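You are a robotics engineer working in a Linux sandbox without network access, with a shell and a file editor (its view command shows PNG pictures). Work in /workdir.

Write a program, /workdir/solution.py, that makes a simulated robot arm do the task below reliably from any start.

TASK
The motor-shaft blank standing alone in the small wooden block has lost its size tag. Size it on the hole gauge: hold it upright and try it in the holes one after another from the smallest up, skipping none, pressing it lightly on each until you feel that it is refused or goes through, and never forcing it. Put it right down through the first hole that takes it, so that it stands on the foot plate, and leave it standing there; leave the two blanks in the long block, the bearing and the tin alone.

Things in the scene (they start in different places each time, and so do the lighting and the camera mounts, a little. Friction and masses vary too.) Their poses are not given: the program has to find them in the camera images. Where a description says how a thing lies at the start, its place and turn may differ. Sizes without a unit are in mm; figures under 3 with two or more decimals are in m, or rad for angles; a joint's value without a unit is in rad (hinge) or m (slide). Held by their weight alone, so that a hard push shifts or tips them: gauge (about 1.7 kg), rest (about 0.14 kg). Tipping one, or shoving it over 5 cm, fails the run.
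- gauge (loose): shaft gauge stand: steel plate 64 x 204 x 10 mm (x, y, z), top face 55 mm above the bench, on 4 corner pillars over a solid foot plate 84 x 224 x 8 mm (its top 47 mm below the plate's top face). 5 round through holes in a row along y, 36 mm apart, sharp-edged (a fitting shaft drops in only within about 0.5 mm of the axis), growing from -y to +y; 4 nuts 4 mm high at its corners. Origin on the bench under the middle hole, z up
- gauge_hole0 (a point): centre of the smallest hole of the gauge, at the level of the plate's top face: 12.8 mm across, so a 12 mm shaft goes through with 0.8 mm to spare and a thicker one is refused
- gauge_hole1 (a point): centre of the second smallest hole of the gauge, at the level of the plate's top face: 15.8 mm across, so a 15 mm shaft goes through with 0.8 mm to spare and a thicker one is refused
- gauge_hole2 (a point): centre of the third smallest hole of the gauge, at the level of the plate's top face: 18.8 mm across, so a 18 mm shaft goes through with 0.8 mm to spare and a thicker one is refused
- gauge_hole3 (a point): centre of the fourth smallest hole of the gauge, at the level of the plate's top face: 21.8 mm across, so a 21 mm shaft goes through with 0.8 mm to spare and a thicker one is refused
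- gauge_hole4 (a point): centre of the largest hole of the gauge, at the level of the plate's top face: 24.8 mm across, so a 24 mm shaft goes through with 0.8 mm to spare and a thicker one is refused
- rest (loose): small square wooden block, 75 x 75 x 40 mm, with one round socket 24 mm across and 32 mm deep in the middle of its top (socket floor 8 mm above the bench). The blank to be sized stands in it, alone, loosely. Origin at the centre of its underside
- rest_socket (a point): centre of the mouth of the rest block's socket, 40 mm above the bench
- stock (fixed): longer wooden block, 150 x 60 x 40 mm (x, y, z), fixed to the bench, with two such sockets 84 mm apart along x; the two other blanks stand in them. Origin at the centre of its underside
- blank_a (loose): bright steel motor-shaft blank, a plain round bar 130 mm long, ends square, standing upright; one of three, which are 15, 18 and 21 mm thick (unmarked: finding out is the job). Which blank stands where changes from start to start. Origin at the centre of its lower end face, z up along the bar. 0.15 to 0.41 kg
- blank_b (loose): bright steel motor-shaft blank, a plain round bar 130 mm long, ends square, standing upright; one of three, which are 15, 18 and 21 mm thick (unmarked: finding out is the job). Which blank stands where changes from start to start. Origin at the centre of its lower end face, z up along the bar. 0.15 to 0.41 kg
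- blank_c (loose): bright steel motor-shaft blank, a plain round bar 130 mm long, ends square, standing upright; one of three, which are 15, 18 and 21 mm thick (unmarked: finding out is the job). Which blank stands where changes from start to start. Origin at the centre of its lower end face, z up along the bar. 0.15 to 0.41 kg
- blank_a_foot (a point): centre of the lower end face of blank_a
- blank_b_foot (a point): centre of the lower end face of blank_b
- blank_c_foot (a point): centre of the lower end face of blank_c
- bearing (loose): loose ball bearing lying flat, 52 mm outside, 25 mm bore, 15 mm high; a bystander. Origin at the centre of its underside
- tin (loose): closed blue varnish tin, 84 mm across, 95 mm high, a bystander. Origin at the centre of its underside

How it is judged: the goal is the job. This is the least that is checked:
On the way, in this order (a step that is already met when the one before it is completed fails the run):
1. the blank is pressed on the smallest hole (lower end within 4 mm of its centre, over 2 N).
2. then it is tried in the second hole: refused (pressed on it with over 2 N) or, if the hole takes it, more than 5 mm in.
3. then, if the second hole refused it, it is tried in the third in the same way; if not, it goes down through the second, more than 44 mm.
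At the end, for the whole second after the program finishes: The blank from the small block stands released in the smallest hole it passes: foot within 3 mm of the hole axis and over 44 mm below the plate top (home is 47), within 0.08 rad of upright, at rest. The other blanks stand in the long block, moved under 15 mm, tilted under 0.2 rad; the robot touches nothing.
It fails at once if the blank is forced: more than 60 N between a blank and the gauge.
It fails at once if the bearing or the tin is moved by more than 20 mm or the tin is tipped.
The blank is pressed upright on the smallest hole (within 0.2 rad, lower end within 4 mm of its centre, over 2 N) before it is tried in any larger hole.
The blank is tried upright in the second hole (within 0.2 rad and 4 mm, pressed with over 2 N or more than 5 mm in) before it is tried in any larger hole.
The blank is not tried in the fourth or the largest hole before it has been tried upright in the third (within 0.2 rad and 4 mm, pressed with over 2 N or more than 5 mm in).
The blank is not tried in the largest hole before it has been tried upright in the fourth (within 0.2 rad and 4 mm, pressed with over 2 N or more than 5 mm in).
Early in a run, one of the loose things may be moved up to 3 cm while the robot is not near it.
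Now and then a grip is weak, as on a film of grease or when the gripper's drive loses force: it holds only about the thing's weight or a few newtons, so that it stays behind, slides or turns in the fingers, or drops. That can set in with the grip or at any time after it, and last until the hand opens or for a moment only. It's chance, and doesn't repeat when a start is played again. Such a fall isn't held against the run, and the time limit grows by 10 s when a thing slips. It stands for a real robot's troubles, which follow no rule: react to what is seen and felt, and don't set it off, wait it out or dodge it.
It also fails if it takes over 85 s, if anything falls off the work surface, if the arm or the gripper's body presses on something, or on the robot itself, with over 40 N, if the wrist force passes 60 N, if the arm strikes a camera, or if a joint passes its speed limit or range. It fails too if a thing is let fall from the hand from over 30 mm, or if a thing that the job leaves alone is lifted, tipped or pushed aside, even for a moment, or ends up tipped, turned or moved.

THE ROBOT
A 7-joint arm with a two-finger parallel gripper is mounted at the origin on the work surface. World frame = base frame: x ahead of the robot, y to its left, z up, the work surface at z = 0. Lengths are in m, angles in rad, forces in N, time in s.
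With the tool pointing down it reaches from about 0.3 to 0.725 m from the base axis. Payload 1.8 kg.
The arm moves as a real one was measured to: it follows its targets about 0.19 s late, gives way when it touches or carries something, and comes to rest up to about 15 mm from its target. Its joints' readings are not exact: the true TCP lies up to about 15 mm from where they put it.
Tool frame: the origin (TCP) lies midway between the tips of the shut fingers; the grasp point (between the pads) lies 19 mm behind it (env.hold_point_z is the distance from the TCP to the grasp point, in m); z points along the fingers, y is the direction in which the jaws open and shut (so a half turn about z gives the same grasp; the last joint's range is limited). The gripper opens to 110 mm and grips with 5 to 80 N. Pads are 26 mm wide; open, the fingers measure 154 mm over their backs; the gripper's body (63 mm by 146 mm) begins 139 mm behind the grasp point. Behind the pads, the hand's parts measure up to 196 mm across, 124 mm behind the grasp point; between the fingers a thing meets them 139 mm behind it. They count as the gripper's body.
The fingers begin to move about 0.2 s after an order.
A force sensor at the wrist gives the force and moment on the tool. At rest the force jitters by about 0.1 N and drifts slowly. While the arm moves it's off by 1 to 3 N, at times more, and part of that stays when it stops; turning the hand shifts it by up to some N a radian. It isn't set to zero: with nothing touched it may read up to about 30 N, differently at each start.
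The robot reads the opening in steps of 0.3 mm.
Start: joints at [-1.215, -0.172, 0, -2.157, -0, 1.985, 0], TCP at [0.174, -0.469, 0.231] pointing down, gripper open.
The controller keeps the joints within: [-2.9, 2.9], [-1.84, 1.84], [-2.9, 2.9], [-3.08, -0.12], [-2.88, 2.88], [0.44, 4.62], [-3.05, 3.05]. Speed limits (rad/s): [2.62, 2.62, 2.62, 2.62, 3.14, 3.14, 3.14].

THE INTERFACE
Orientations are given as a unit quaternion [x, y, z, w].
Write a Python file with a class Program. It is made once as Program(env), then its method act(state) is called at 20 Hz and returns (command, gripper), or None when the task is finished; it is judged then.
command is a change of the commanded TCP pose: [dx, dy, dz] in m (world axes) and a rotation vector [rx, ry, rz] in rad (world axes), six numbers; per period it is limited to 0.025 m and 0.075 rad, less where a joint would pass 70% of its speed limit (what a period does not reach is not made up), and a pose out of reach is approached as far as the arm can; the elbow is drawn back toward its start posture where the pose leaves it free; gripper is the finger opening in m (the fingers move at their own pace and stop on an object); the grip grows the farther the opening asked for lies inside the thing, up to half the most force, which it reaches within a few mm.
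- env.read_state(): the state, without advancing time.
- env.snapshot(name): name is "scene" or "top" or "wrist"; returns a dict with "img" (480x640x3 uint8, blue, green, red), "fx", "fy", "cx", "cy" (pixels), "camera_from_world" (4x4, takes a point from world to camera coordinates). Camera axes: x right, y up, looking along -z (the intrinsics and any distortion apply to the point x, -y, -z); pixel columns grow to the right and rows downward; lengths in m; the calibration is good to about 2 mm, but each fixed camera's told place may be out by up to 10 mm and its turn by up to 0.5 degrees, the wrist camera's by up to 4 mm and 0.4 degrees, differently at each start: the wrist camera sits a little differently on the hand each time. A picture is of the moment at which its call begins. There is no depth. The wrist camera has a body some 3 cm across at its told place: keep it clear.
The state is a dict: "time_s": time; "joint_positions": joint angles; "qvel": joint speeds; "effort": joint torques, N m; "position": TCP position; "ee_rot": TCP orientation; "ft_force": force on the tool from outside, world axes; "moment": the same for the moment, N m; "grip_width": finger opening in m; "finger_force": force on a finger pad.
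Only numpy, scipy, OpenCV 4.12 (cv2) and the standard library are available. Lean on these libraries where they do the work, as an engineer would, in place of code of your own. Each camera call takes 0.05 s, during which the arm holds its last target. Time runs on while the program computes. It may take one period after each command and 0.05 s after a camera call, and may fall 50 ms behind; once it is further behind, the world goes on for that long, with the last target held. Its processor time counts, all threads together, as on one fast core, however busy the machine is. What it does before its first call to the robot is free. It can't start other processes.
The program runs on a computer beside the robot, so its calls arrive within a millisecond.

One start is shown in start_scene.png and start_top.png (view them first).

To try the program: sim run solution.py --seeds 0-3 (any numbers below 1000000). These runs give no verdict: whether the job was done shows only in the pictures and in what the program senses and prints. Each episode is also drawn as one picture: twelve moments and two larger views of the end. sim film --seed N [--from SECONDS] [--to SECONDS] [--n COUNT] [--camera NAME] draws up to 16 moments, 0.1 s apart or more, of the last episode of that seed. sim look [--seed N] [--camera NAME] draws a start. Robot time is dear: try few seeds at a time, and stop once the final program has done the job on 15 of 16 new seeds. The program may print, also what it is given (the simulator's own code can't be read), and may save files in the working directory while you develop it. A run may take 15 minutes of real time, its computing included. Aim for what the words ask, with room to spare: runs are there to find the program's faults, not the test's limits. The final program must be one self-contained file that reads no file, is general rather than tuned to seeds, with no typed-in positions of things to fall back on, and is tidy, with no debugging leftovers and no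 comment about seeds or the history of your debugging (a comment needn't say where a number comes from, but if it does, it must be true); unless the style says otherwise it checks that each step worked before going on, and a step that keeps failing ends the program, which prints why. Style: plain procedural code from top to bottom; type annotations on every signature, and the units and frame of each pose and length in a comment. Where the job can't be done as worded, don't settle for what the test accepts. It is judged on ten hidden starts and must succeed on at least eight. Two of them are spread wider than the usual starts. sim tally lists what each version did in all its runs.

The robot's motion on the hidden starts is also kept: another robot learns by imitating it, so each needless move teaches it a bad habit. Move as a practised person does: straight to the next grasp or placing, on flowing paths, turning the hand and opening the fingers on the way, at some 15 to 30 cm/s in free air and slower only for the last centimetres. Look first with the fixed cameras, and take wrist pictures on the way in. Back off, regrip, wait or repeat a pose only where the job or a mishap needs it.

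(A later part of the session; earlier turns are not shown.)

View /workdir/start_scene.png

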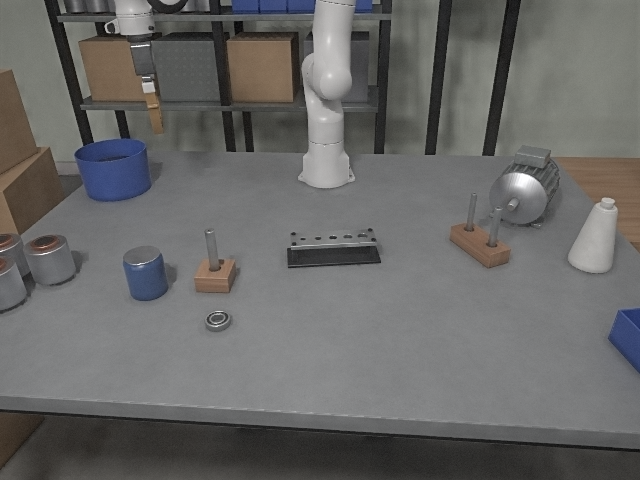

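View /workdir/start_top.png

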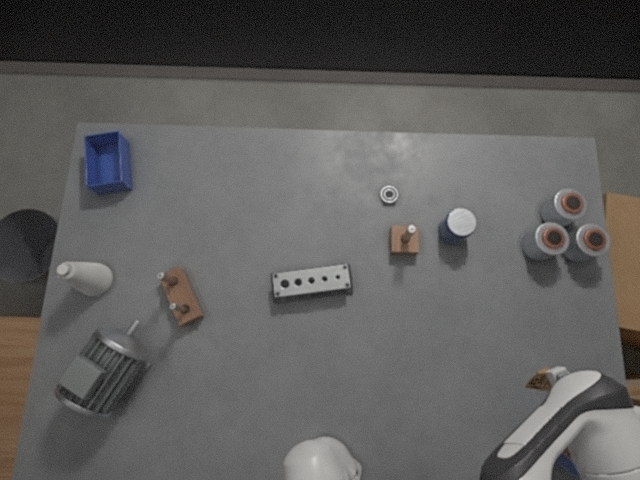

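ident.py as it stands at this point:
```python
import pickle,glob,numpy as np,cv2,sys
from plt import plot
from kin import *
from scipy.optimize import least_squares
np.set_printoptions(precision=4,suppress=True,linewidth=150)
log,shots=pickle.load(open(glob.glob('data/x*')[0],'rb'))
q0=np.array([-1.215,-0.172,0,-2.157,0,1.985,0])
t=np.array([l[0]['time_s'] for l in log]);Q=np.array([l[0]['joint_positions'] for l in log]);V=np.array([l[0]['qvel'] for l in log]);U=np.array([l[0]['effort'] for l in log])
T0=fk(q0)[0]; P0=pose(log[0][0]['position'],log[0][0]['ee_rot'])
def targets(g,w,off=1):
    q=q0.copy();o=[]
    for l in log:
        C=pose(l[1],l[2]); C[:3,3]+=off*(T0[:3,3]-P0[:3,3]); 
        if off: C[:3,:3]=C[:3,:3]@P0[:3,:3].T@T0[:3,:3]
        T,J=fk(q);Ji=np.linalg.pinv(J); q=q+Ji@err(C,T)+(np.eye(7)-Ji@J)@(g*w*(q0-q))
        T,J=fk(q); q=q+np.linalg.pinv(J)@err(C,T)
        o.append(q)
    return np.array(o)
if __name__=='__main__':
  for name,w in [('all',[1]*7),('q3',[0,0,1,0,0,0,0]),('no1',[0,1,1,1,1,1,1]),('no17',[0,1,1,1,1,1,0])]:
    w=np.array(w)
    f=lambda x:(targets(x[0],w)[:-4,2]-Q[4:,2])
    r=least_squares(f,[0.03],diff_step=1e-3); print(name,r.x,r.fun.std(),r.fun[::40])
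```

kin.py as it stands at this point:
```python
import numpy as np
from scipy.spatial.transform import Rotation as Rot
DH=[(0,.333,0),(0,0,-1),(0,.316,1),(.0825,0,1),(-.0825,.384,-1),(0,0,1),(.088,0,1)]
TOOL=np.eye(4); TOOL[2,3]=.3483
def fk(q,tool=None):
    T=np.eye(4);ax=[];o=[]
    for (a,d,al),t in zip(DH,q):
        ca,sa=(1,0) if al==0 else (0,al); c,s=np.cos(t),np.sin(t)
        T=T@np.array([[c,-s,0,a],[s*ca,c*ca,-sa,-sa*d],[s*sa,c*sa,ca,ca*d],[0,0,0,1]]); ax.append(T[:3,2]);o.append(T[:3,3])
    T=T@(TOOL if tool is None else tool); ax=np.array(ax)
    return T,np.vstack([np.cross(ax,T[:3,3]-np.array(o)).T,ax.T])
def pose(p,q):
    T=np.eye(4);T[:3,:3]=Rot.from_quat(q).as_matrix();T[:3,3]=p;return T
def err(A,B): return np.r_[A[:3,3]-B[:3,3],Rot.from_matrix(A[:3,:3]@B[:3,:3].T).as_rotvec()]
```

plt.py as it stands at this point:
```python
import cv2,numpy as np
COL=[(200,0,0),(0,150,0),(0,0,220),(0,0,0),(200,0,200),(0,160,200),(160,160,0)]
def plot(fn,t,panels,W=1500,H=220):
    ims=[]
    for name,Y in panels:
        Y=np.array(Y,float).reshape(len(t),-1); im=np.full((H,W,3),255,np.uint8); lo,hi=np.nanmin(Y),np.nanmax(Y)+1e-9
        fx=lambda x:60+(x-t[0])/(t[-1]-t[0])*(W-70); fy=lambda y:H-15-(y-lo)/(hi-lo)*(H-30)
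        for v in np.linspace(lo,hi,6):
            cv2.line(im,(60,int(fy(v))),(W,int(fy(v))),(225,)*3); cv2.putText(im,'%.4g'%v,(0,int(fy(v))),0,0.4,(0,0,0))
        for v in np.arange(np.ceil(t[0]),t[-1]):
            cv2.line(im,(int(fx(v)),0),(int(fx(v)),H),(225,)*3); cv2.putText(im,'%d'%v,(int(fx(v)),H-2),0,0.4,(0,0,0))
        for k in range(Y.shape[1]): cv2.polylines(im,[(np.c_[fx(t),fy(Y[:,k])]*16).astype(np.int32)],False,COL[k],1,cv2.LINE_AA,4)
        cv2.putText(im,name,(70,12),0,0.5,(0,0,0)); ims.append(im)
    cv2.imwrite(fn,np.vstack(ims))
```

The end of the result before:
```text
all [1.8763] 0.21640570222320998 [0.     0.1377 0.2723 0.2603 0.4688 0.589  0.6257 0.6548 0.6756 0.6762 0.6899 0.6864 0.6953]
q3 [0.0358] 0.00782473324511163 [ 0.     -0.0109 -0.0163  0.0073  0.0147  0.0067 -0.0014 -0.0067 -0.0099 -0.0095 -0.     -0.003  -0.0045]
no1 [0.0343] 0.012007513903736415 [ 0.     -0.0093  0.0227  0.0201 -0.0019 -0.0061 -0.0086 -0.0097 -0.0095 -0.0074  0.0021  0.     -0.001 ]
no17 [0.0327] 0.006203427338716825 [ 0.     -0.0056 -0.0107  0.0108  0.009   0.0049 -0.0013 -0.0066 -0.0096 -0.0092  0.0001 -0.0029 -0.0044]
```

```bash
cd /workdir; cat > ident2.py <<'E'
from ident import *
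def frames(q):
    T=np.eye(4);o=[]
    for (a,d,al),t in zip(DH,q):
        ca,sa=(1,0) if al==0 else (0,al); c,s=np.cos(t),np.sin(t)
        T=T@np.array([[c,-s,0,a],[s*ca,c*ca,-sa,-sa*d],[s*sa,c*sa,ca,ca*d],[0,0,0,1]]);o.append(T)
    return o
def greg(q):
    F=frames(q);Y=np.zeros((7,28));g=np.array([0,0,9.81])
    for i in range(7):
        for j in range(i+1):
            a=np.cross(g,F[j][:3,2])
            Y[j,4*i]=a@(F[i][:3,3]-F[j][:3,3]); Y[j,4*i+1:4*i+4]=a@F[i][:3,:3]
    return Y
G=np.array([greg(q) for q in Q])
def run(x,w,L,show=False):
    QT=targets(x[0],w); d=x[1]
    tt=np.c_[t+1e-3,np.r_[t[1:],t[-1]+.05]].ravel()
    tt=t+np.where(np.diff(t,append=t[-1]+.05)>.07,.05,0)
    E=np.array([np.interp(t-d,tt,QT[:,j]) for j in range(7)]).T-Q
    tool=np.eye(4);tool[2,3]=L
    A=[]
    for q,e,v,g in zip(Q,E,V,G):
        J=fk(q,tool)[1];Jp,Jr=J[:3],J[3:]
        A.append(np.c_[np.diag(e),Jp.T@Jp@e,Jr.T@Jr@e,-np.diag(v),-Jp.T@Jp@v,-Jr.T@Jr@v,g,np.eye(7)])
    A=np.array(A).reshape(-1,53);c=np.linalg.lstsq(A,U.ravel(),rcond=1e-7)[0];r=U.ravel()-A@c
    if show:
        print(L,x,'Kq',c[:7],'Kx',c[7:9],'Kd',c[9:16],c[16:18],r.reshape(-1,7).std(0))
        return r.reshape(-1,7),(U.ravel()-A[:,18:]@c[18:]).reshape(-1,7)
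    return r
for w in ([0,1,1,1,1,1,0],[0,0,1,0,0,0,0],[0,0,1,0,1,0,0]):
  for L in (.107,.3483):
    r=least_squares(run,[0.034,0.07],args=(np.array(w),L),diff_step=1e-2,max_nfev=8);res,tau=run(r.x,np.array(w),L,True)
    if L==.107 and w[1]==0 and w[4]==0: plot('pics/p2.png',t,[('q%d'%(j+1),np.c_[tau[:,j],res[:,j],np.clip(V[:,j]*50,-1,1)]) for j in range(7)],H=200)
E
python3 ident2.py
```

View /workdir/pics/p2.png

```text
0.107 [0.0372 0.1006] Kq [35.1828 25.8658 47.6263 23.4286 29.7915 25.5211 10.0172] Kx [397.1844  13.6821] Kd [6.0314 6.7593 6.6399 5.857  2.8872 3.1291 1.4884] [42.2132  1.9387] [0.1166 0.0658 0.0994 0.0596 0.0267 0.0303 0.0368]
0.3483 [0.0359 0.0972] Kq [54.5169 52.9262 67.2361 19.8114 18.5346 28.6099 13.4698] Kx [238.3575   6.0225] Kd [8.7802 9.6263 9.8271 5.8969 1.6312 5.1037 1.8033] [25.8345  0.8539] [0.214  0.1309 0.1788 0.2256 0.099  0.2123 0.0703]
0.107 [0.0425 0.1002] Kq [23.0852 24.6441 34.9399 22.4621 24.9608 26.1795  9.9289] Kx [406.0351  12.8989] Kd [5.0657 6.4694 4.2054 5.6882 1.124  3.2557 1.5145] [43.9257  1.7871] [0.1444 0.0756 0.1283 0.0633 0.0429 0.0315 0.0379]
0.3483 [0.0405 0.0965] Kq [33.4889 52.0694 50.4043 18.2172 12.7717 29.6536 13.918 ] Kx [247.2019   4.2988] Kd [ 7.0517  9.4156  6.5957  5.5757 -0.3432  5.3379  1.886 ] [27.6293  0.5665] [0.2499 0.1341 0.2011 0.2244 0.1076 0.2231 0.0777]
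0.107 [0.0378 0.1007] Kq [35.7767 25.9895 44.2575 23.3883 31.1686 25.4215  9.9631] Kx [398.3231  13.8711] Kd [5.8719 6.7507 5.907  5.8414 3.1596 3.1179 1.4714] [42.5755  1.9769] [0.1113 0.065  0.1045 0.0602 0.0269 0.0298 0.0364]
0.3483 [0.0365 0.0975] Kq [54.657  53.2674 62.3081 19.8541 20.9025 28.3961 13.4945] Kx [238.81     6.1417] Kd [8.5311 9.6663 8.9258 5.8942 2.0632 5.0632 1.7765] [25.9875  0.8999] [0.2126 0.13   0.1829 0.2265 0.0973 0.2116 0.0679]
```

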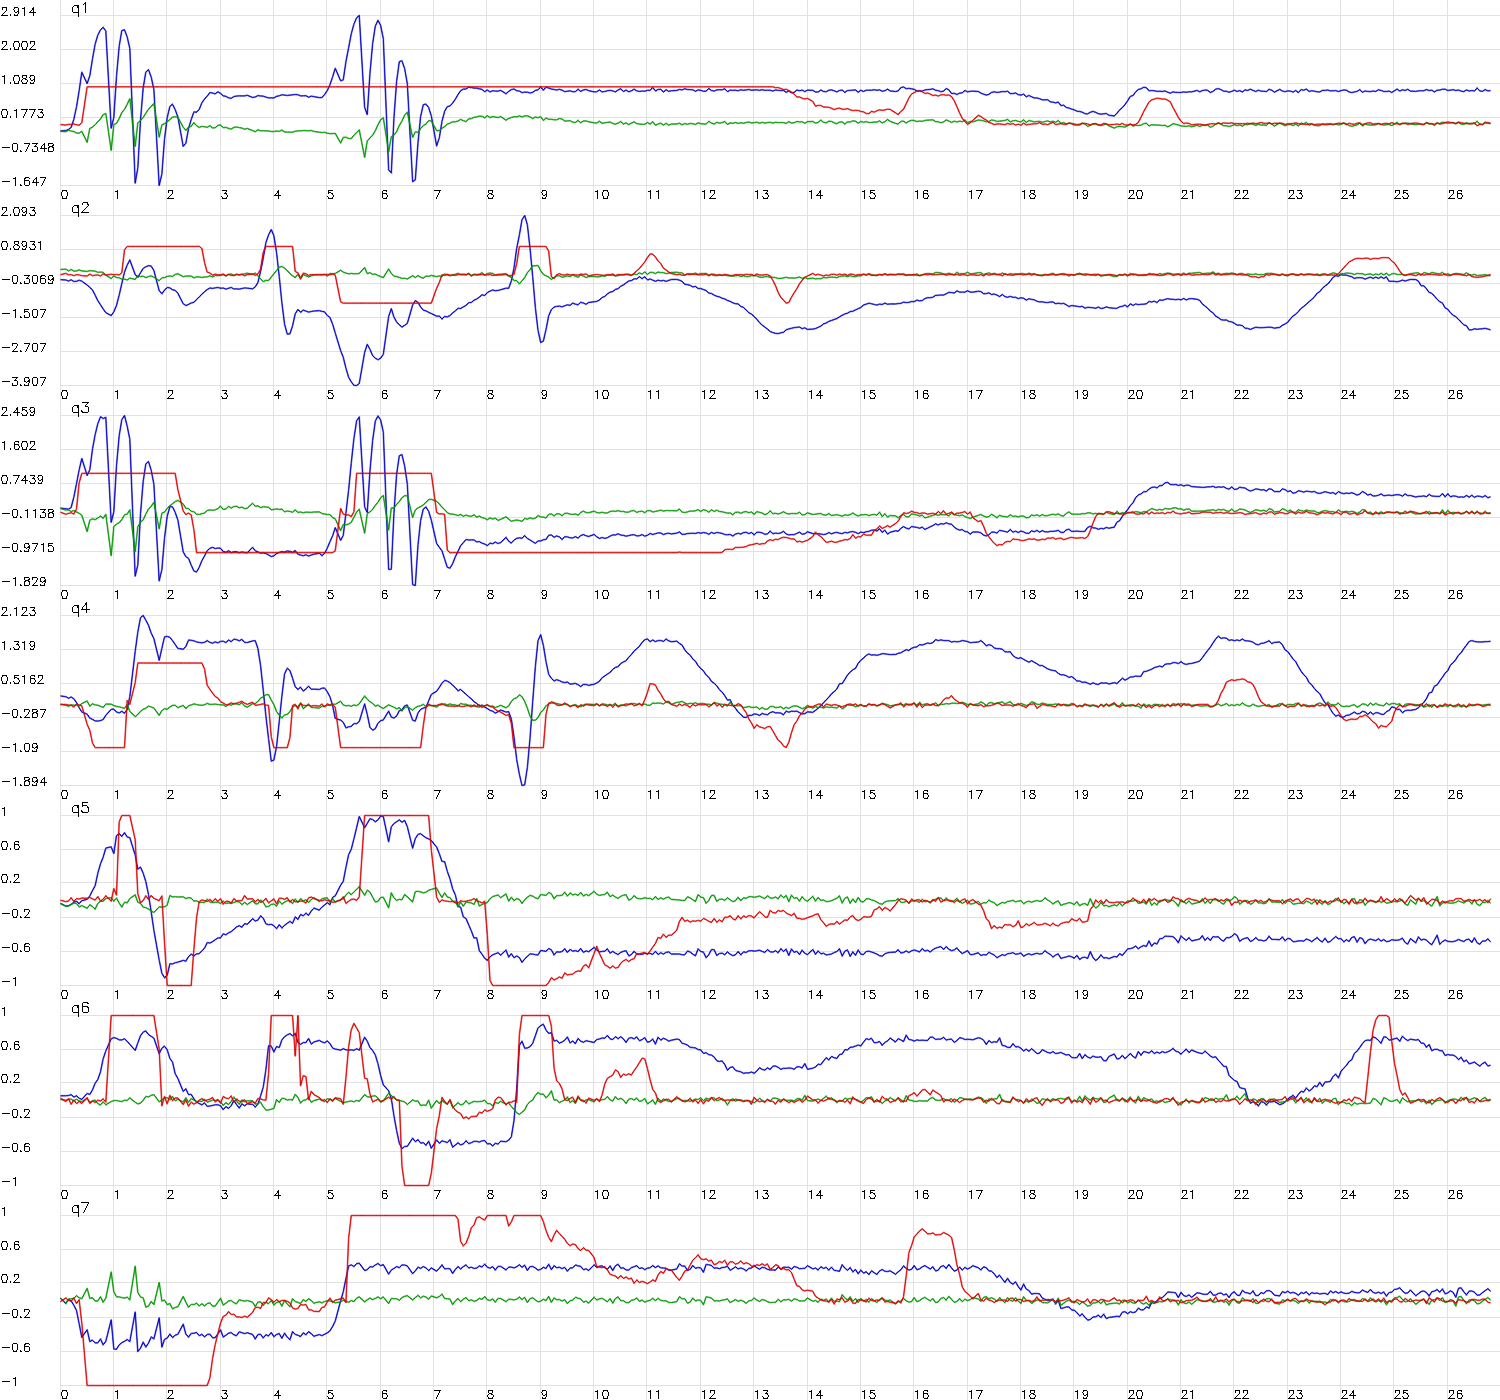

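```bash
cd /workdir; cat > armsim.py <<'E'
import numpy as np
from kin import *
KQ=np.array([40,30,50,25,35,25,10.]);KD=np.array([4,6,5,5,3,2,1.])
KX=np.array([400]*3+[15.]*3);KXD=np.array([37]*3+[2.]*3)
FL=np.eye(4);FL[2,3]=.107
Q0=np.array([-1.215,-0.172,0,-2.157,0,1.985,0])
MS=[4.97,.647,3.23,3.59,1.23,1.67,2.0]
COM=np.array([[0,0,-.05],[0,-.03,0],[.0275,.039,-.067],[-.053,.104,.027],[-.012,.041,-.038],[.06,-.014,-.01],[0,0,.15]])
def mass(q):
    T=np.eye(4);ax=[];o=[];M=np.diag([.2]*4+[.1]*3)
    for i,((a,d,al),t) in enumerate(zip(DH,q)):
        ca,sa=(1,0) if al==0 else (0,al); c,s=np.cos(t),np.sin(t)
        T=T@np.array([[c,-s,0,a],[s*ca,c*ca,-sa,-sa*d],[s*sa,c*sa,ca,ca*d],[0,0,0,1]]); ax.append(T[:3,2]);o.append(T[:3,3])
        A=np.array(ax);Jv=np.cross(A,T[:3,:3]@COM[i]+T[:3,3]-np.array(o)); M[:i+1,:i+1]+=MS[i]*Jv@Jv.T+.02*A@A.T
    return M
class Arm:
    def __init__(s,fr=(.85,.9,.7,.85,.6,.6,.38),delay=0.075,bias=0,q=Q0,g=0.036,visc=(1.,1,1,1,.3,.3,.3)):
        s.q=q.copy();s.v=np.zeros(7);s.qt=q.copy();s.C=fk(q)[0];s.fr=np.array(fr);s.n=int(round(delay/.005));s.buf=[q.copy()]*s.n;s.t=0;s.bias=bias;s.g=g;s.f=np.zeros(7);s.load=0;s.visc=np.array(visc);s.F=np.zeros(3);s.contact=None
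    def state(s):
        T=fk(s.q)[0]
        return dict(time_s=s.t,joint_positions=s.q.copy(),qvel=s.v+np.random.randn(7)*4e-4,position=T[:3,3],ee_rot=Rot.from_matrix(T[:3,:3]).as_quat(),ft_force=s.F+np.random.randn(3)*.15)
    def step(s,c=None):
        if c is not None:
            s.C=s.C.copy();s.C[:3,3]+=c[:3];s.C[:3,:3]=Rot.from_rotvec(c[3:]).as_matrix()@s.C[:3,:3]
            q=s.qt;T,J=fk(q);Ji=np.linalg.pinv(J);q=q+Ji@err(s.C,T)+(np.eye(7)-Ji@J)@(s.g*np.array([0,0,1,0,1,0,0])*(Q0-q))
            T,J=fk(q);s.qt=q+np.linalg.pinv(J)@err(s.C,T)
        J=fk(s.q,FL)[1];K=np.diag(KQ)+J.T*KX@J;D=np.diag(KD+s.visc)+J.T*KXD@J;h=.005
        M=mass(s.q);A=np.linalg.inv(M+h*D)
        for k in range(10):
            s.buf.append(s.qt);qt=s.buf.pop(0)
            v=A@(M@s.v+h*(K@(qt-s.q)+s.bias-s.load*J[2]+s.f))
            for it in range(6):
                for j in range(7):
                    f=min(max(s.f[j]-v[j]/(A[j,j]*h),-s.fr[j]),s.fr[j]);v+=A[:,j]*h*(f-s.f[j]);s.f[j]=f
            s.v=v;s.q=s.q+h*v
        s.t+=.05
if __name__=='__main__':
    import pickle,glob
    from plt import plot
    log,shots=pickle.load(open(glob.glob('data/x*')[0],'rb'))
    t=np.array([l[0]['time_s'] for l in log]);P=np.array([l[0]['position'] for l in log]);C=np.array([l[1] for l in log])
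    out={}
    for d in(0.05,0.075):
        a=Arm(delay=d);a.q=log[0][0]['joint_positions'].copy();prev=pose(log[0][0]['position'],log[0][0]['ee_rot']);o=[]
        for i,l in enumerate(log):
            o.append(a.state()['position'])
            if i+1<len(t) and t[i+1]-t[i]>.07:a.step()
            n=pose(l[1],l[2]);a.step(err(n,prev));prev=n
        out[d]=np.array(o)
    plot('pics/p.png',t,[('xyz'[k],np.c_[P[:,k]-C[:,k],out[.05][:,k]-C[:,k],out[.075][:,k]-C[:,k]].clip(-.02,.02)*1e3) for k in range(3)]+[(str(d),(out[d]-P)*1e3) for d in out])
    import cv2
    z=lambda im,x,y,w,h,k:cv2.resize(im[y:y+h,x:x+w],None,fx=k,fy=k,interpolation=cv2.INTER_CUBIC)
    cv2.imwrite('pics/w.png',np.vstack([z(shots[13][0]['img'],230,140,300,130,5),np.hstack([z(shots[6][0]['img'],290,170,150,130,5),z(shots[3][0]['img'],200,40,150,130,5)])]))
E
python3 armsim.py
```

View /workdir/pics/p.png

View /workdir/pics/w.png

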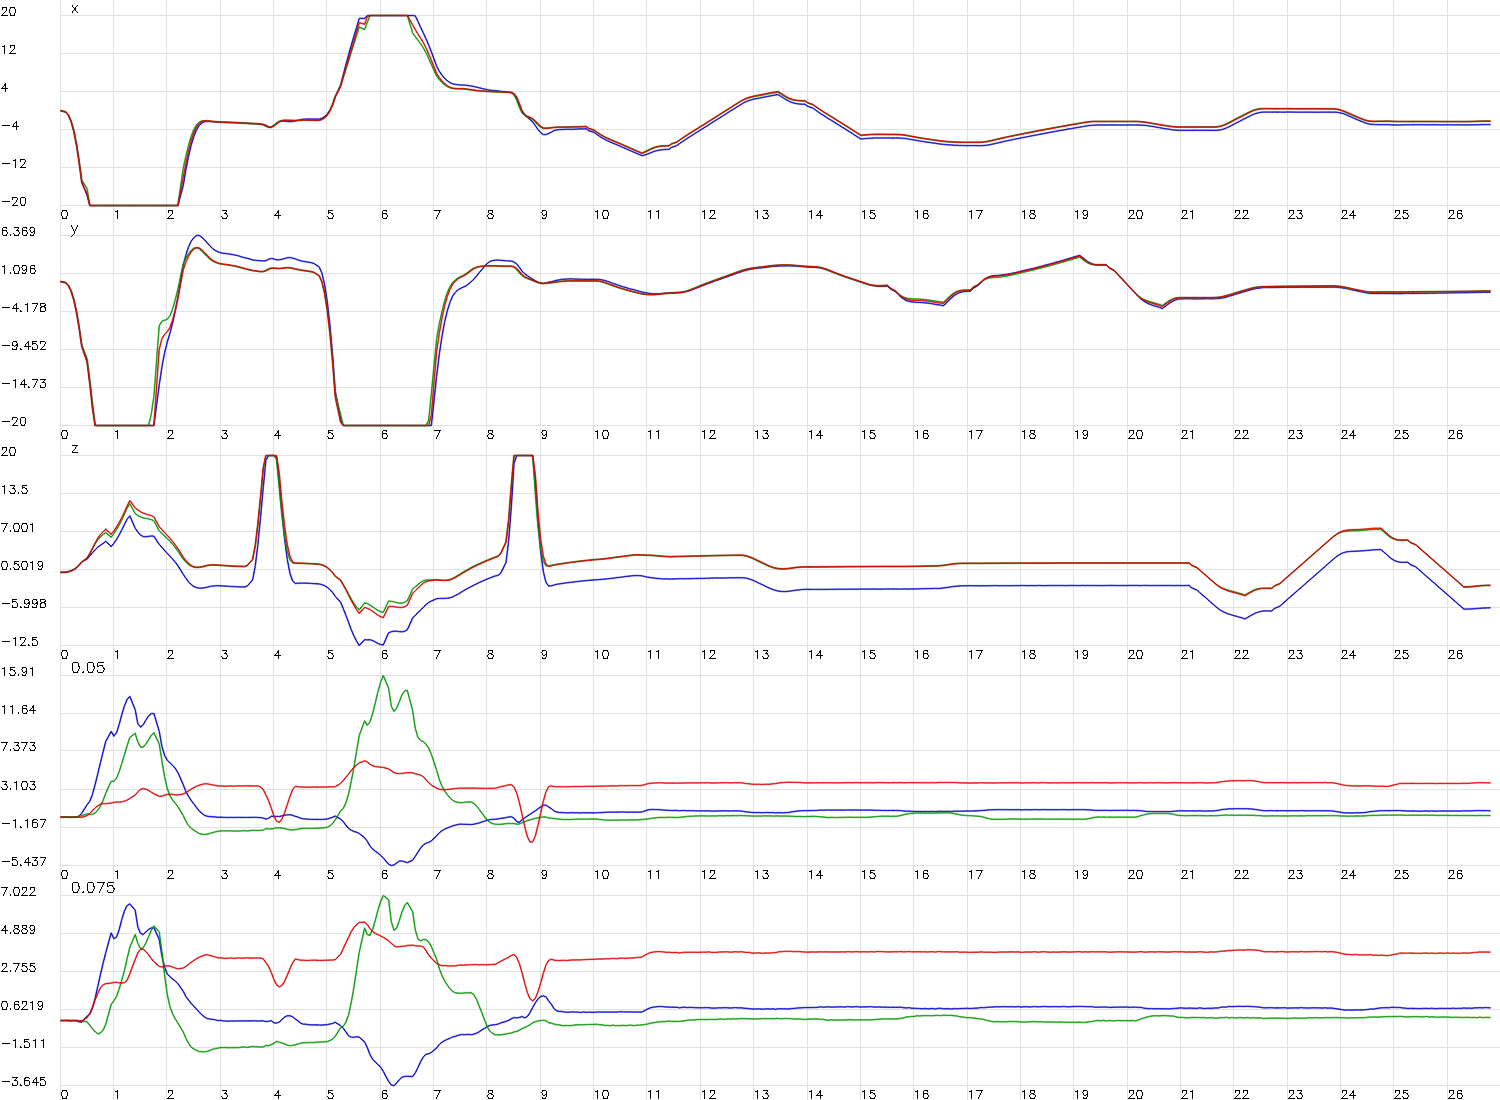

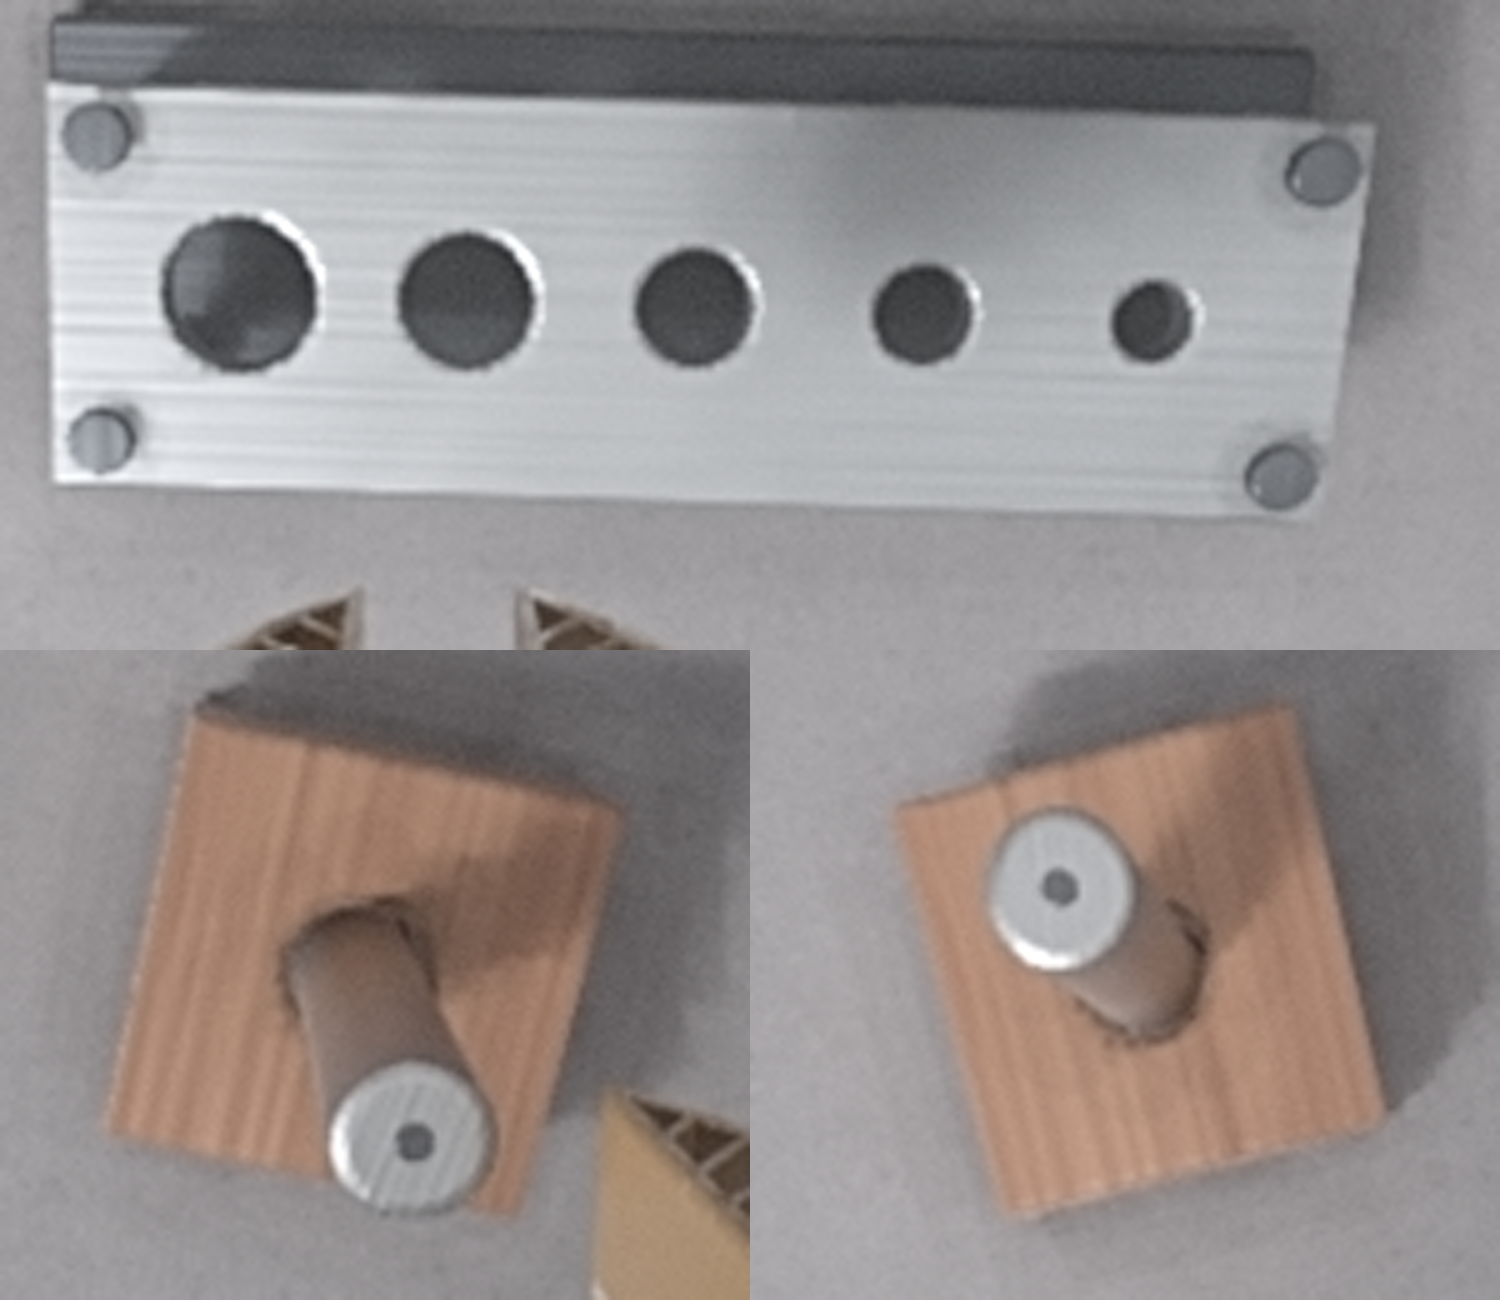

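```bash
cd /workdir; cat > ctl.py <<'E'
import numpy as np,sys
from armsim import *
from collections import deque
FR=np.array([.85,.9,.7,.85,.6,.6,.38])
FOOT=np.eye(4);FOOT[2,3]=.3483+.085
class Ctl:
    def __init__(s,a,P):
        s.C=a.C.copy();s.P=P;s.I=np.zeros(7);s.h=None
    def cmd(s,st,ref):
        kp,ki,comp,dq0,lead,wr,look,imax=s.P
        q=st['joint_positions'];v=st['qvel'];T,J=fk(q,FOOT);Jf=fk(q,FL)[1];Ji=np.linalg.pinv(J)
        if s.h is None: s.h=deque([ref]*3,3); s.lag=np.zeros(6)
        step=err(ref,s.h[-1]);
        e=err(s.h[-3],T)-s.lag
        s.lag=(s.lag+err(s.h[-2],s.h[-3]))*0.66
        s.h.append(ref)
        e=e-lead*(J@v-s.lag*0.34/0.66/.05*1.0)
        e[3:]*=wr
        K=np.diag(KQ)+Jf.T*KX@Jf
        null=(np.eye(7)-Ji@J)@(-.036*q*np.array([0,0,1,0,1,0,0]))
        dq=Ji@e
        want=dq+(Ji@step+null)*look
        s.I+=ki*.05*(K@np.clip(dq,-imax,imax))
        off=kp*dq+np.linalg.solve(K,comp*FR*np.clip(want/dq0,-1,1)+s.I)
        d=J@off;C=ref.copy();C[:3,3]+=d[:3];C[:3,:3]=Rot.from_rotvec(d[3:]).as_matrix()@C[:3,:3]
        C[:3,3]-=C[:3,2]*.085
        c=err(C,s.C);s.C=C;return c
def trial(P,seed,full=False):
    r=np.random.default_rng(seed);np.random.seed(seed)
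    q=np.array([-.1,r.uniform(-.3,.4),r.choice([.3,.1,.03]),0,0,0,0]);q[3]=-2.3+q[1]*.9;q[5]=q[1]-q[3];q[4]=-q[2]*q[1]
    a=Arm(fr=FR*r.uniform(.8,1.2,7),delay=.09,q=q);a.load=r.uniform(-1,1)
    c=Ctl(a,P);ref=fk(q,FOOT)[0];log=[];sc=[]
    def go(d,T):
        p0=ref[:3,3].copy();n=int(T*20)
        for i in range(1,n+1):
            u=i/n;ref[:3,3]=p0+np.array(d)*u*u*(3-2*u);cc=c.cmd(a.state(),ref.copy());a.step(cc);log.append(np.r_[err(fk(a.q,FOOT)[0],ref),cc])
    go([0,0,-.04],1);go([0,0,0],.5)
    for k in range(2):
        go([0,0,.006],.3);y=r.uniform(-.35,.35);go([-.036*np.sin(y),.036*np.cos(y),0],.6);go([0,0,0],.3)
        go([*r.normal(0,.0006,2),0],.05);go([0,0,-.006],.7);go([0,0,0],.3)
        sc+= [np.hypot(*l[:2]) for l in log[-8:]]
    log=np.array(log)
    jit=np.abs(np.diff(log[:,6:9],axis=0)).mean()
    return log if full else (np.sqrt(np.mean(np.square(sc)))*1e3,jit*1e3)
def score(P): 
    o=np.array([trial(P,s) for s in range(8)]);return o[:,0].mean(),o[:,0].max(),o[:,1].mean()
if __name__=='__main__':
    from multiprocessing import Pool
    r=np.random.default_rng(0)
    mu=np.log([.5,2.5,.7,.001,.08,.3,3,.003]);sd=np.array([.6,.5,.2,.6,.4,.6,.5,.5])
    with Pool(4) as p:
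        for it in range(6):
            X=mu+sd*r.normal(size=(32,8));S=np.array(p.map(score,np.exp(X)));o=np.argsort(S[:,0]+.3*S[:,1]+.3*S[:,2])[:8]
            mu=X[o].mean(0);sd=.6*sd+.4*X[o].std(0);print(np.exp(mu).round(4),S[o[0]],S[o].mean(0),flush=True)
    from plt import plot
    L=[trial(np.exp(mu),s,True) for s in range(20,25)];t=np.arange(len(L[0]))*.05
    plot('pics/p.png',t,[('e',l[:,:3].clip(-.003,.003)*1e3) for l in L]+[('c',L[0][:,6:9]*1e3),('rot',L[0][:,3:6]*1e3)],H=180)
E
export OMP_NUM_THREADS=1 OPENBLAS_NUM_THREADS=1; time python3 ctl.py
```

View /workdir/pics/p.png

```text
[5.4300e-01 2.3435e+00 8.1480e-01 1.1000e-03 8.0200e-02 2.7160e-01
 3.2368e+00 4.1000e-03] [0.54019806 0.88704789 1.16441171] [0.74821314 1.42295261 1.14453298]
[5.1290e-01 2.4095e+00 8.7720e-01 1.1000e-03 7.7700e-02 2.8140e-01
 3.3215e+00 4.0000e-03] [0.53692648 0.91447968 1.18244061] [0.62250322 1.09251188 1.22368745]
[5.7610e-01 2.4256e+00 8.7440e-01 8.0000e-04 8.3700e-02 3.5270e-01
 3.7439e+00 3.9000e-03] [0.53834228 0.9004711  1.08172664] [0.54022759 0.92274528 1.32563695]
[6.2880e-01 2.2923e+00 9.2050e-01 1.0000e-03 6.8400e-02 4.1950e-01
 3.6985e+00 3.0000e-03] [0.39464143 0.70888834 1.11118329] [0.49235858 0.82263985 1.24808271]
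[6.0590e-01 2.3781e+00 8.9540e-01 1.3000e-03 7.3600e-02 3.5900e-01
 3.8373e+00 3.4000e-03] [0.41002201 0.65718244 1.15850322] [0.50302246 0.78258654 1.18261871]
[6.3820e-01 2.1552e+00 9.4840e-01 1.2000e-03 7.7800e-02 4.3370e-01
 4.7506e+00 3.1000e-03] [0.40375603 0.66288333 1.22723753] [0.45276093 0.75125625 1.3384068 ]

real	1m54.706s
user	7m26.847s
sys	0m0.174s
```

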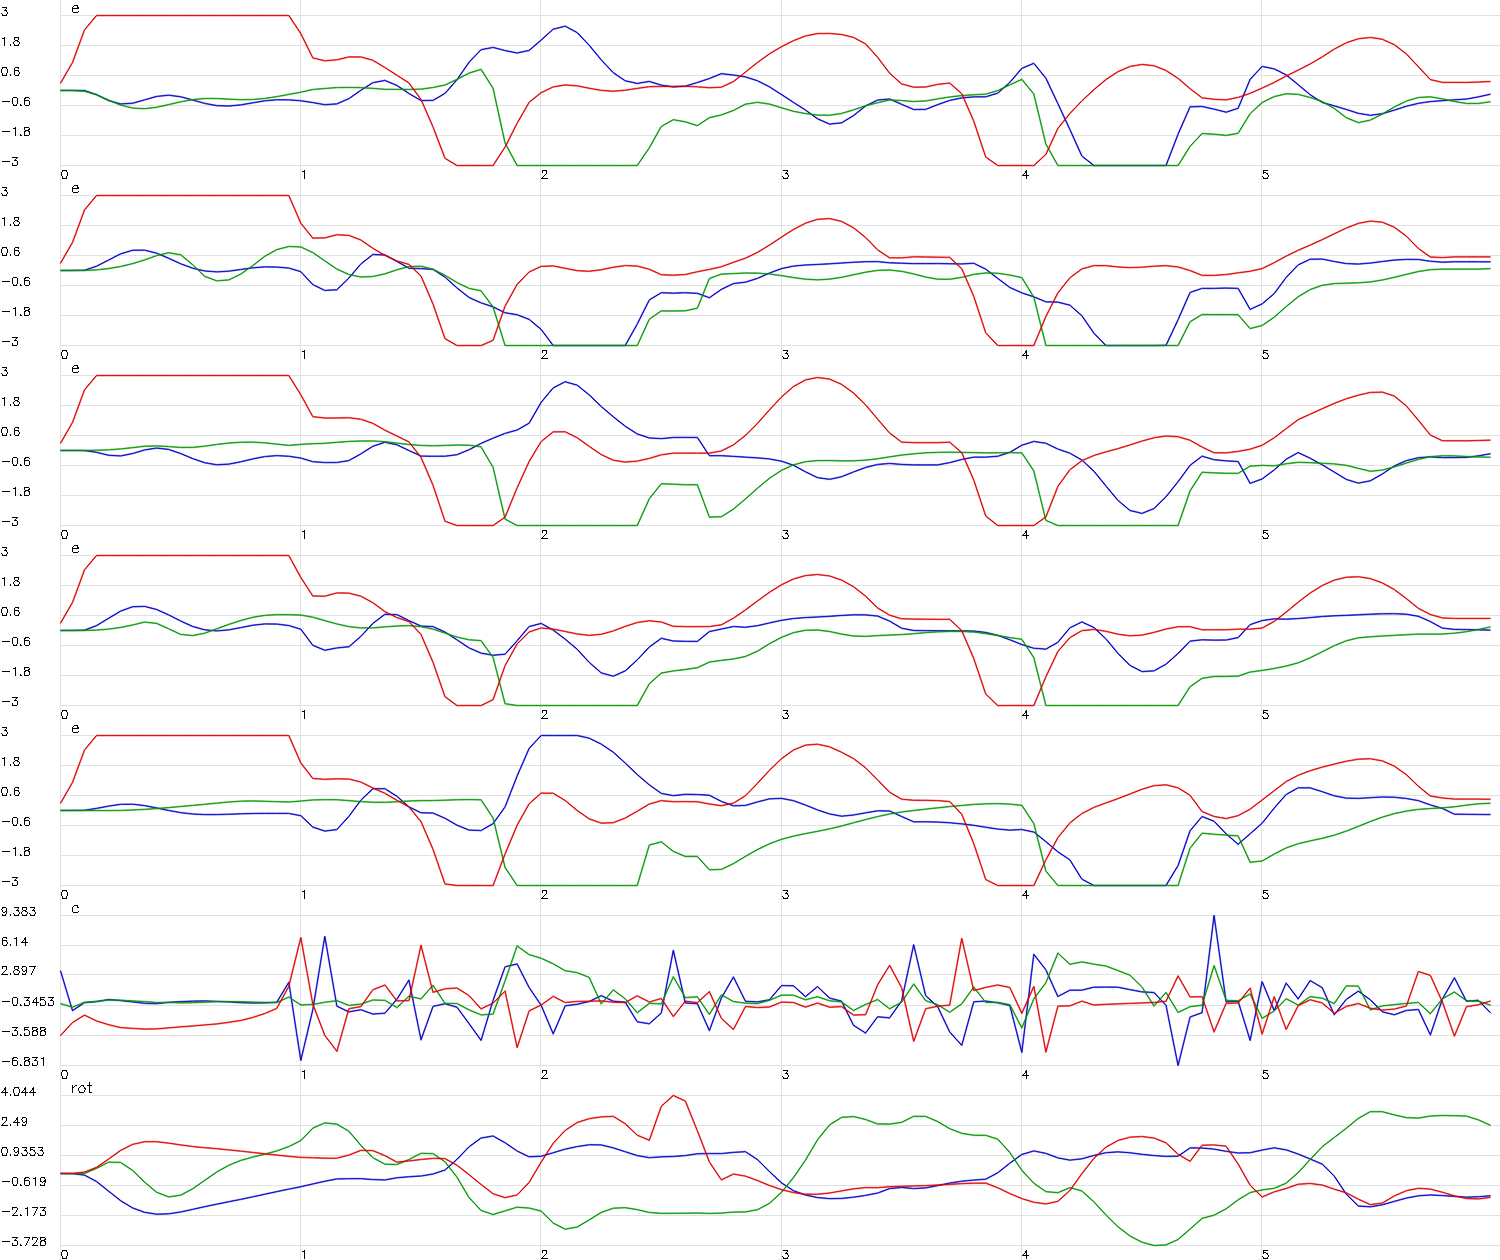

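```bash
cd /workdir; python3 - <<'E'
s=open('ctl.py').read()
a=s.index('class Ctl');b=s.index('def trial')
s=s[:a]+'''class Ctl:
    def __init__(s,a,P):
        s.C=a.C.copy();s.P=P;s.I=np.zeros(7);s.h=None
    def cmd(s,st,ref):
        kp,ki,comp,dq0,lead,wr,look,imax,al,kf,fs,e0,kif,wz=s.P
        al=al/(1+al)
        q=st['joint_positions'];v=st['qvel'];T,J=fk(q,FOOT);Jf=fk(q,FL)[1];Ji=np.linalg.pinv(J)
        if s.h is None: s.h=deque([ref]*3,3); s.lag=np.zeros(6)
        step=err(ref,s.h[-1]);
        s.lag=(s.lag+err(s.h[-2],s.h[-3]))*al
        e=err(s.h[-2],T)-s.lag
        s.h.append(ref)
        e=e-lead*(J@v-s.lag*(1-al)/al/.05)
        e[3:]*=wr;e[2]*=wz
        K=np.diag(KQ)+Jf.T*KX@Jf
        null=(np.eye(7)-Ji@J)@(-.036*q*np.array([0,0,1,0,1,0,0]))
        dq=Ji@e
        want=dq+(Ji@step+null)*look
        s.I+=ki*.05*(K@np.clip(dq,-imax,imax))+J[:2].T@(kif*.05*np.clip(e[:2],-.001,.001))
        F=kf*e[:2]+fs*np.clip(e[:2]/e0,-1,1)
        off=kp*dq+np.linalg.solve(K,comp*FR*np.clip(want/dq0,-1,1)+s.I+J[:2].T@F)
        d=J@off;C=ref.copy();C[:3,3]+=d[:3];C[:3,:3]=Rot.from_rotvec(d[3:]).as_matrix()@C[:3,:3]
        C[:3,3]-=C[:3,2]*.085
        c=err(C,s.C);s.C=C;return c
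'''+s[b:]
s=s.replace("mu=np.log([.5,2.5,.7,.001,.08,.3,3,.003]);sd=np.array([.6,.5,.2,.6,.4,.6,.5,.5])","mu=np.log([.4,1.5,.8,.0015,.08,.3,4,.003,2.3,100,.3,.0004,700,.7]);sd=np.array([.6,.5,.2,.6,.4,.6,.5,.5,.2,.7,.7,.5,.7,.4])")
s=s.replace("range(6):\n            X","range(14):\n            X").replace("size=(32,8)","size=(48,14)").replace("[:8]\n","[:10]\n").replace("sd=.6*sd+.4*","sd=.75*sd+.25*").replace("+.3*S[:,2]","+.15*S[:,2]")
s=s.replace("import numpy as np,sys","import numpy as np,sys\nnp.set_printoptions(suppress=True,linewidth=200,precision=4)")
open('ctl.py','w').write(s)
E
export OMP_NUM_THREADS=1 OPENBLAS_NUM_THREADS=1; time python3 ctl.py
```

View /workdir/pics/p.png

```text
[  0.2204   1.5332   0.8855   0.002    0.0763   0.342    5.1714   0.0029   2.1399  77.5486   0.2108   0.0005 577.6962   0.763 ] [0.5298 0.692  0.8802] [0.706  0.9992 1.3242]
[  0.3504   1.1627   0.9187   0.002    0.0732   0.3788   6.7989   0.0023   2.1098  55.044    0.0959   0.0004 400.542    0.7056] [0.4632 0.6264 1.0379] [0.533  0.8244 1.0804]
[  0.2595   0.8966   0.9462   0.0017   0.0666   0.4163   9.6491   0.0018   2.1235  51.1772   0.089    0.0004 502.0653   0.7244] [0.4148 0.5402 0.6849] [0.4252 0.6796 1.0303]
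[  0.2643   0.7509   0.9298   0.0019   0.0757   0.4252  12.9571   0.0018   2.0684  37.4441   0.0702   0.0003 673.8482   0.7137] [0.3815 0.5279 1.0115] [0.4168 0.6411 0.9758]
[  0.2565   0.8045   0.9413   0.0022   0.0738   0.5338   9.9643   0.0017   1.9283  41.5389   0.0678   0.0004 672.6489   0.7265] [0.3408 0.4191 0.858 ] [0.3773 0.5393 0.9406]
[  0.2317   0.6929   0.9476   0.002    0.0677   0.7798   8.4802   0.0018   1.7468  46.4324   0.0581   0.0003 805.2628   0.8267] [0.3058 0.3742 0.9303] [0.3607 0.5608 0.9167]
[  0.1747   0.7005   0.943    0.0024   0.0742   0.8389   7.1213   0.0017   1.6389  43.8964   0.0578   0.0003 988.4931   0.7364] [0.3147 0.4089 0.7717] [0.3683 0.5032 0.8924]
[   0.1611    0.7663    0.9321    0.0026    0.0767    1.0083    6.7818    0.0021    1.6893   46.8739    0.0518    0.0003 1136.3954    0.603 ] [0.3274 0.4609 0.727 ] [0.3447 0.5118 0.8545]
[  0.1962   0.657    0.9496   0.0022   0.0719   0.9846   9.222    0.0019   1.6093  40.7686   0.0442   0.0003 941.849    0.4726] [0.3005 0.4261 0.8483] [0.3388 0.4993 0.8944]
[   0.1864    0.6046    0.9404    0.0019    0.0815    0.9442   11.5459    0.0018    1.6369   40.9956    0.0381    0.0004 1093.7763    0.4369] [0.3022 0.3942 0.8666] [0.3118 0.4472 0.8935]
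[   0.1877    0.5555    0.9448    0.0018    0.0828    0.8593   15.1208    0.0015    1.5402   38.1353    0.0396    0.0003 1199.2848    0.4742] [0.291  0.3856 0.9074] [0.31   0.4251 0.9269]
[   0.1967    0.4723    0.9378    0.002     0.0858    0.9311   17.287     0.0012    1.4179   34.7093    0.0457    0.0003 1161.2621    0.495 ] [0.2557 0.3368 0.9284] [0.2862 0.3972 0.894 ]
[   0.1799    0.4021    0.9404    0.0023    0.0889    1.1309   15.7778    0.0011    1.4105   34.6835    0.0472    0.0003 1166.2281    0.5022] [0.2706 0.3288 0.9616] [0.2826 0.3813 0.8686]
[   0.1668    0.3638    0.9246    0.0024    0.088     1.0178   13.6818    0.001     1.3938   27.6258    0.0508    0.0003 1256.782     0.515 ] [0.2519 0.3746 0.846 ] [0.2927 0.3831 0.8258]

real	6m51.203s
user	26m58.071s
sys	0m0.240s
```

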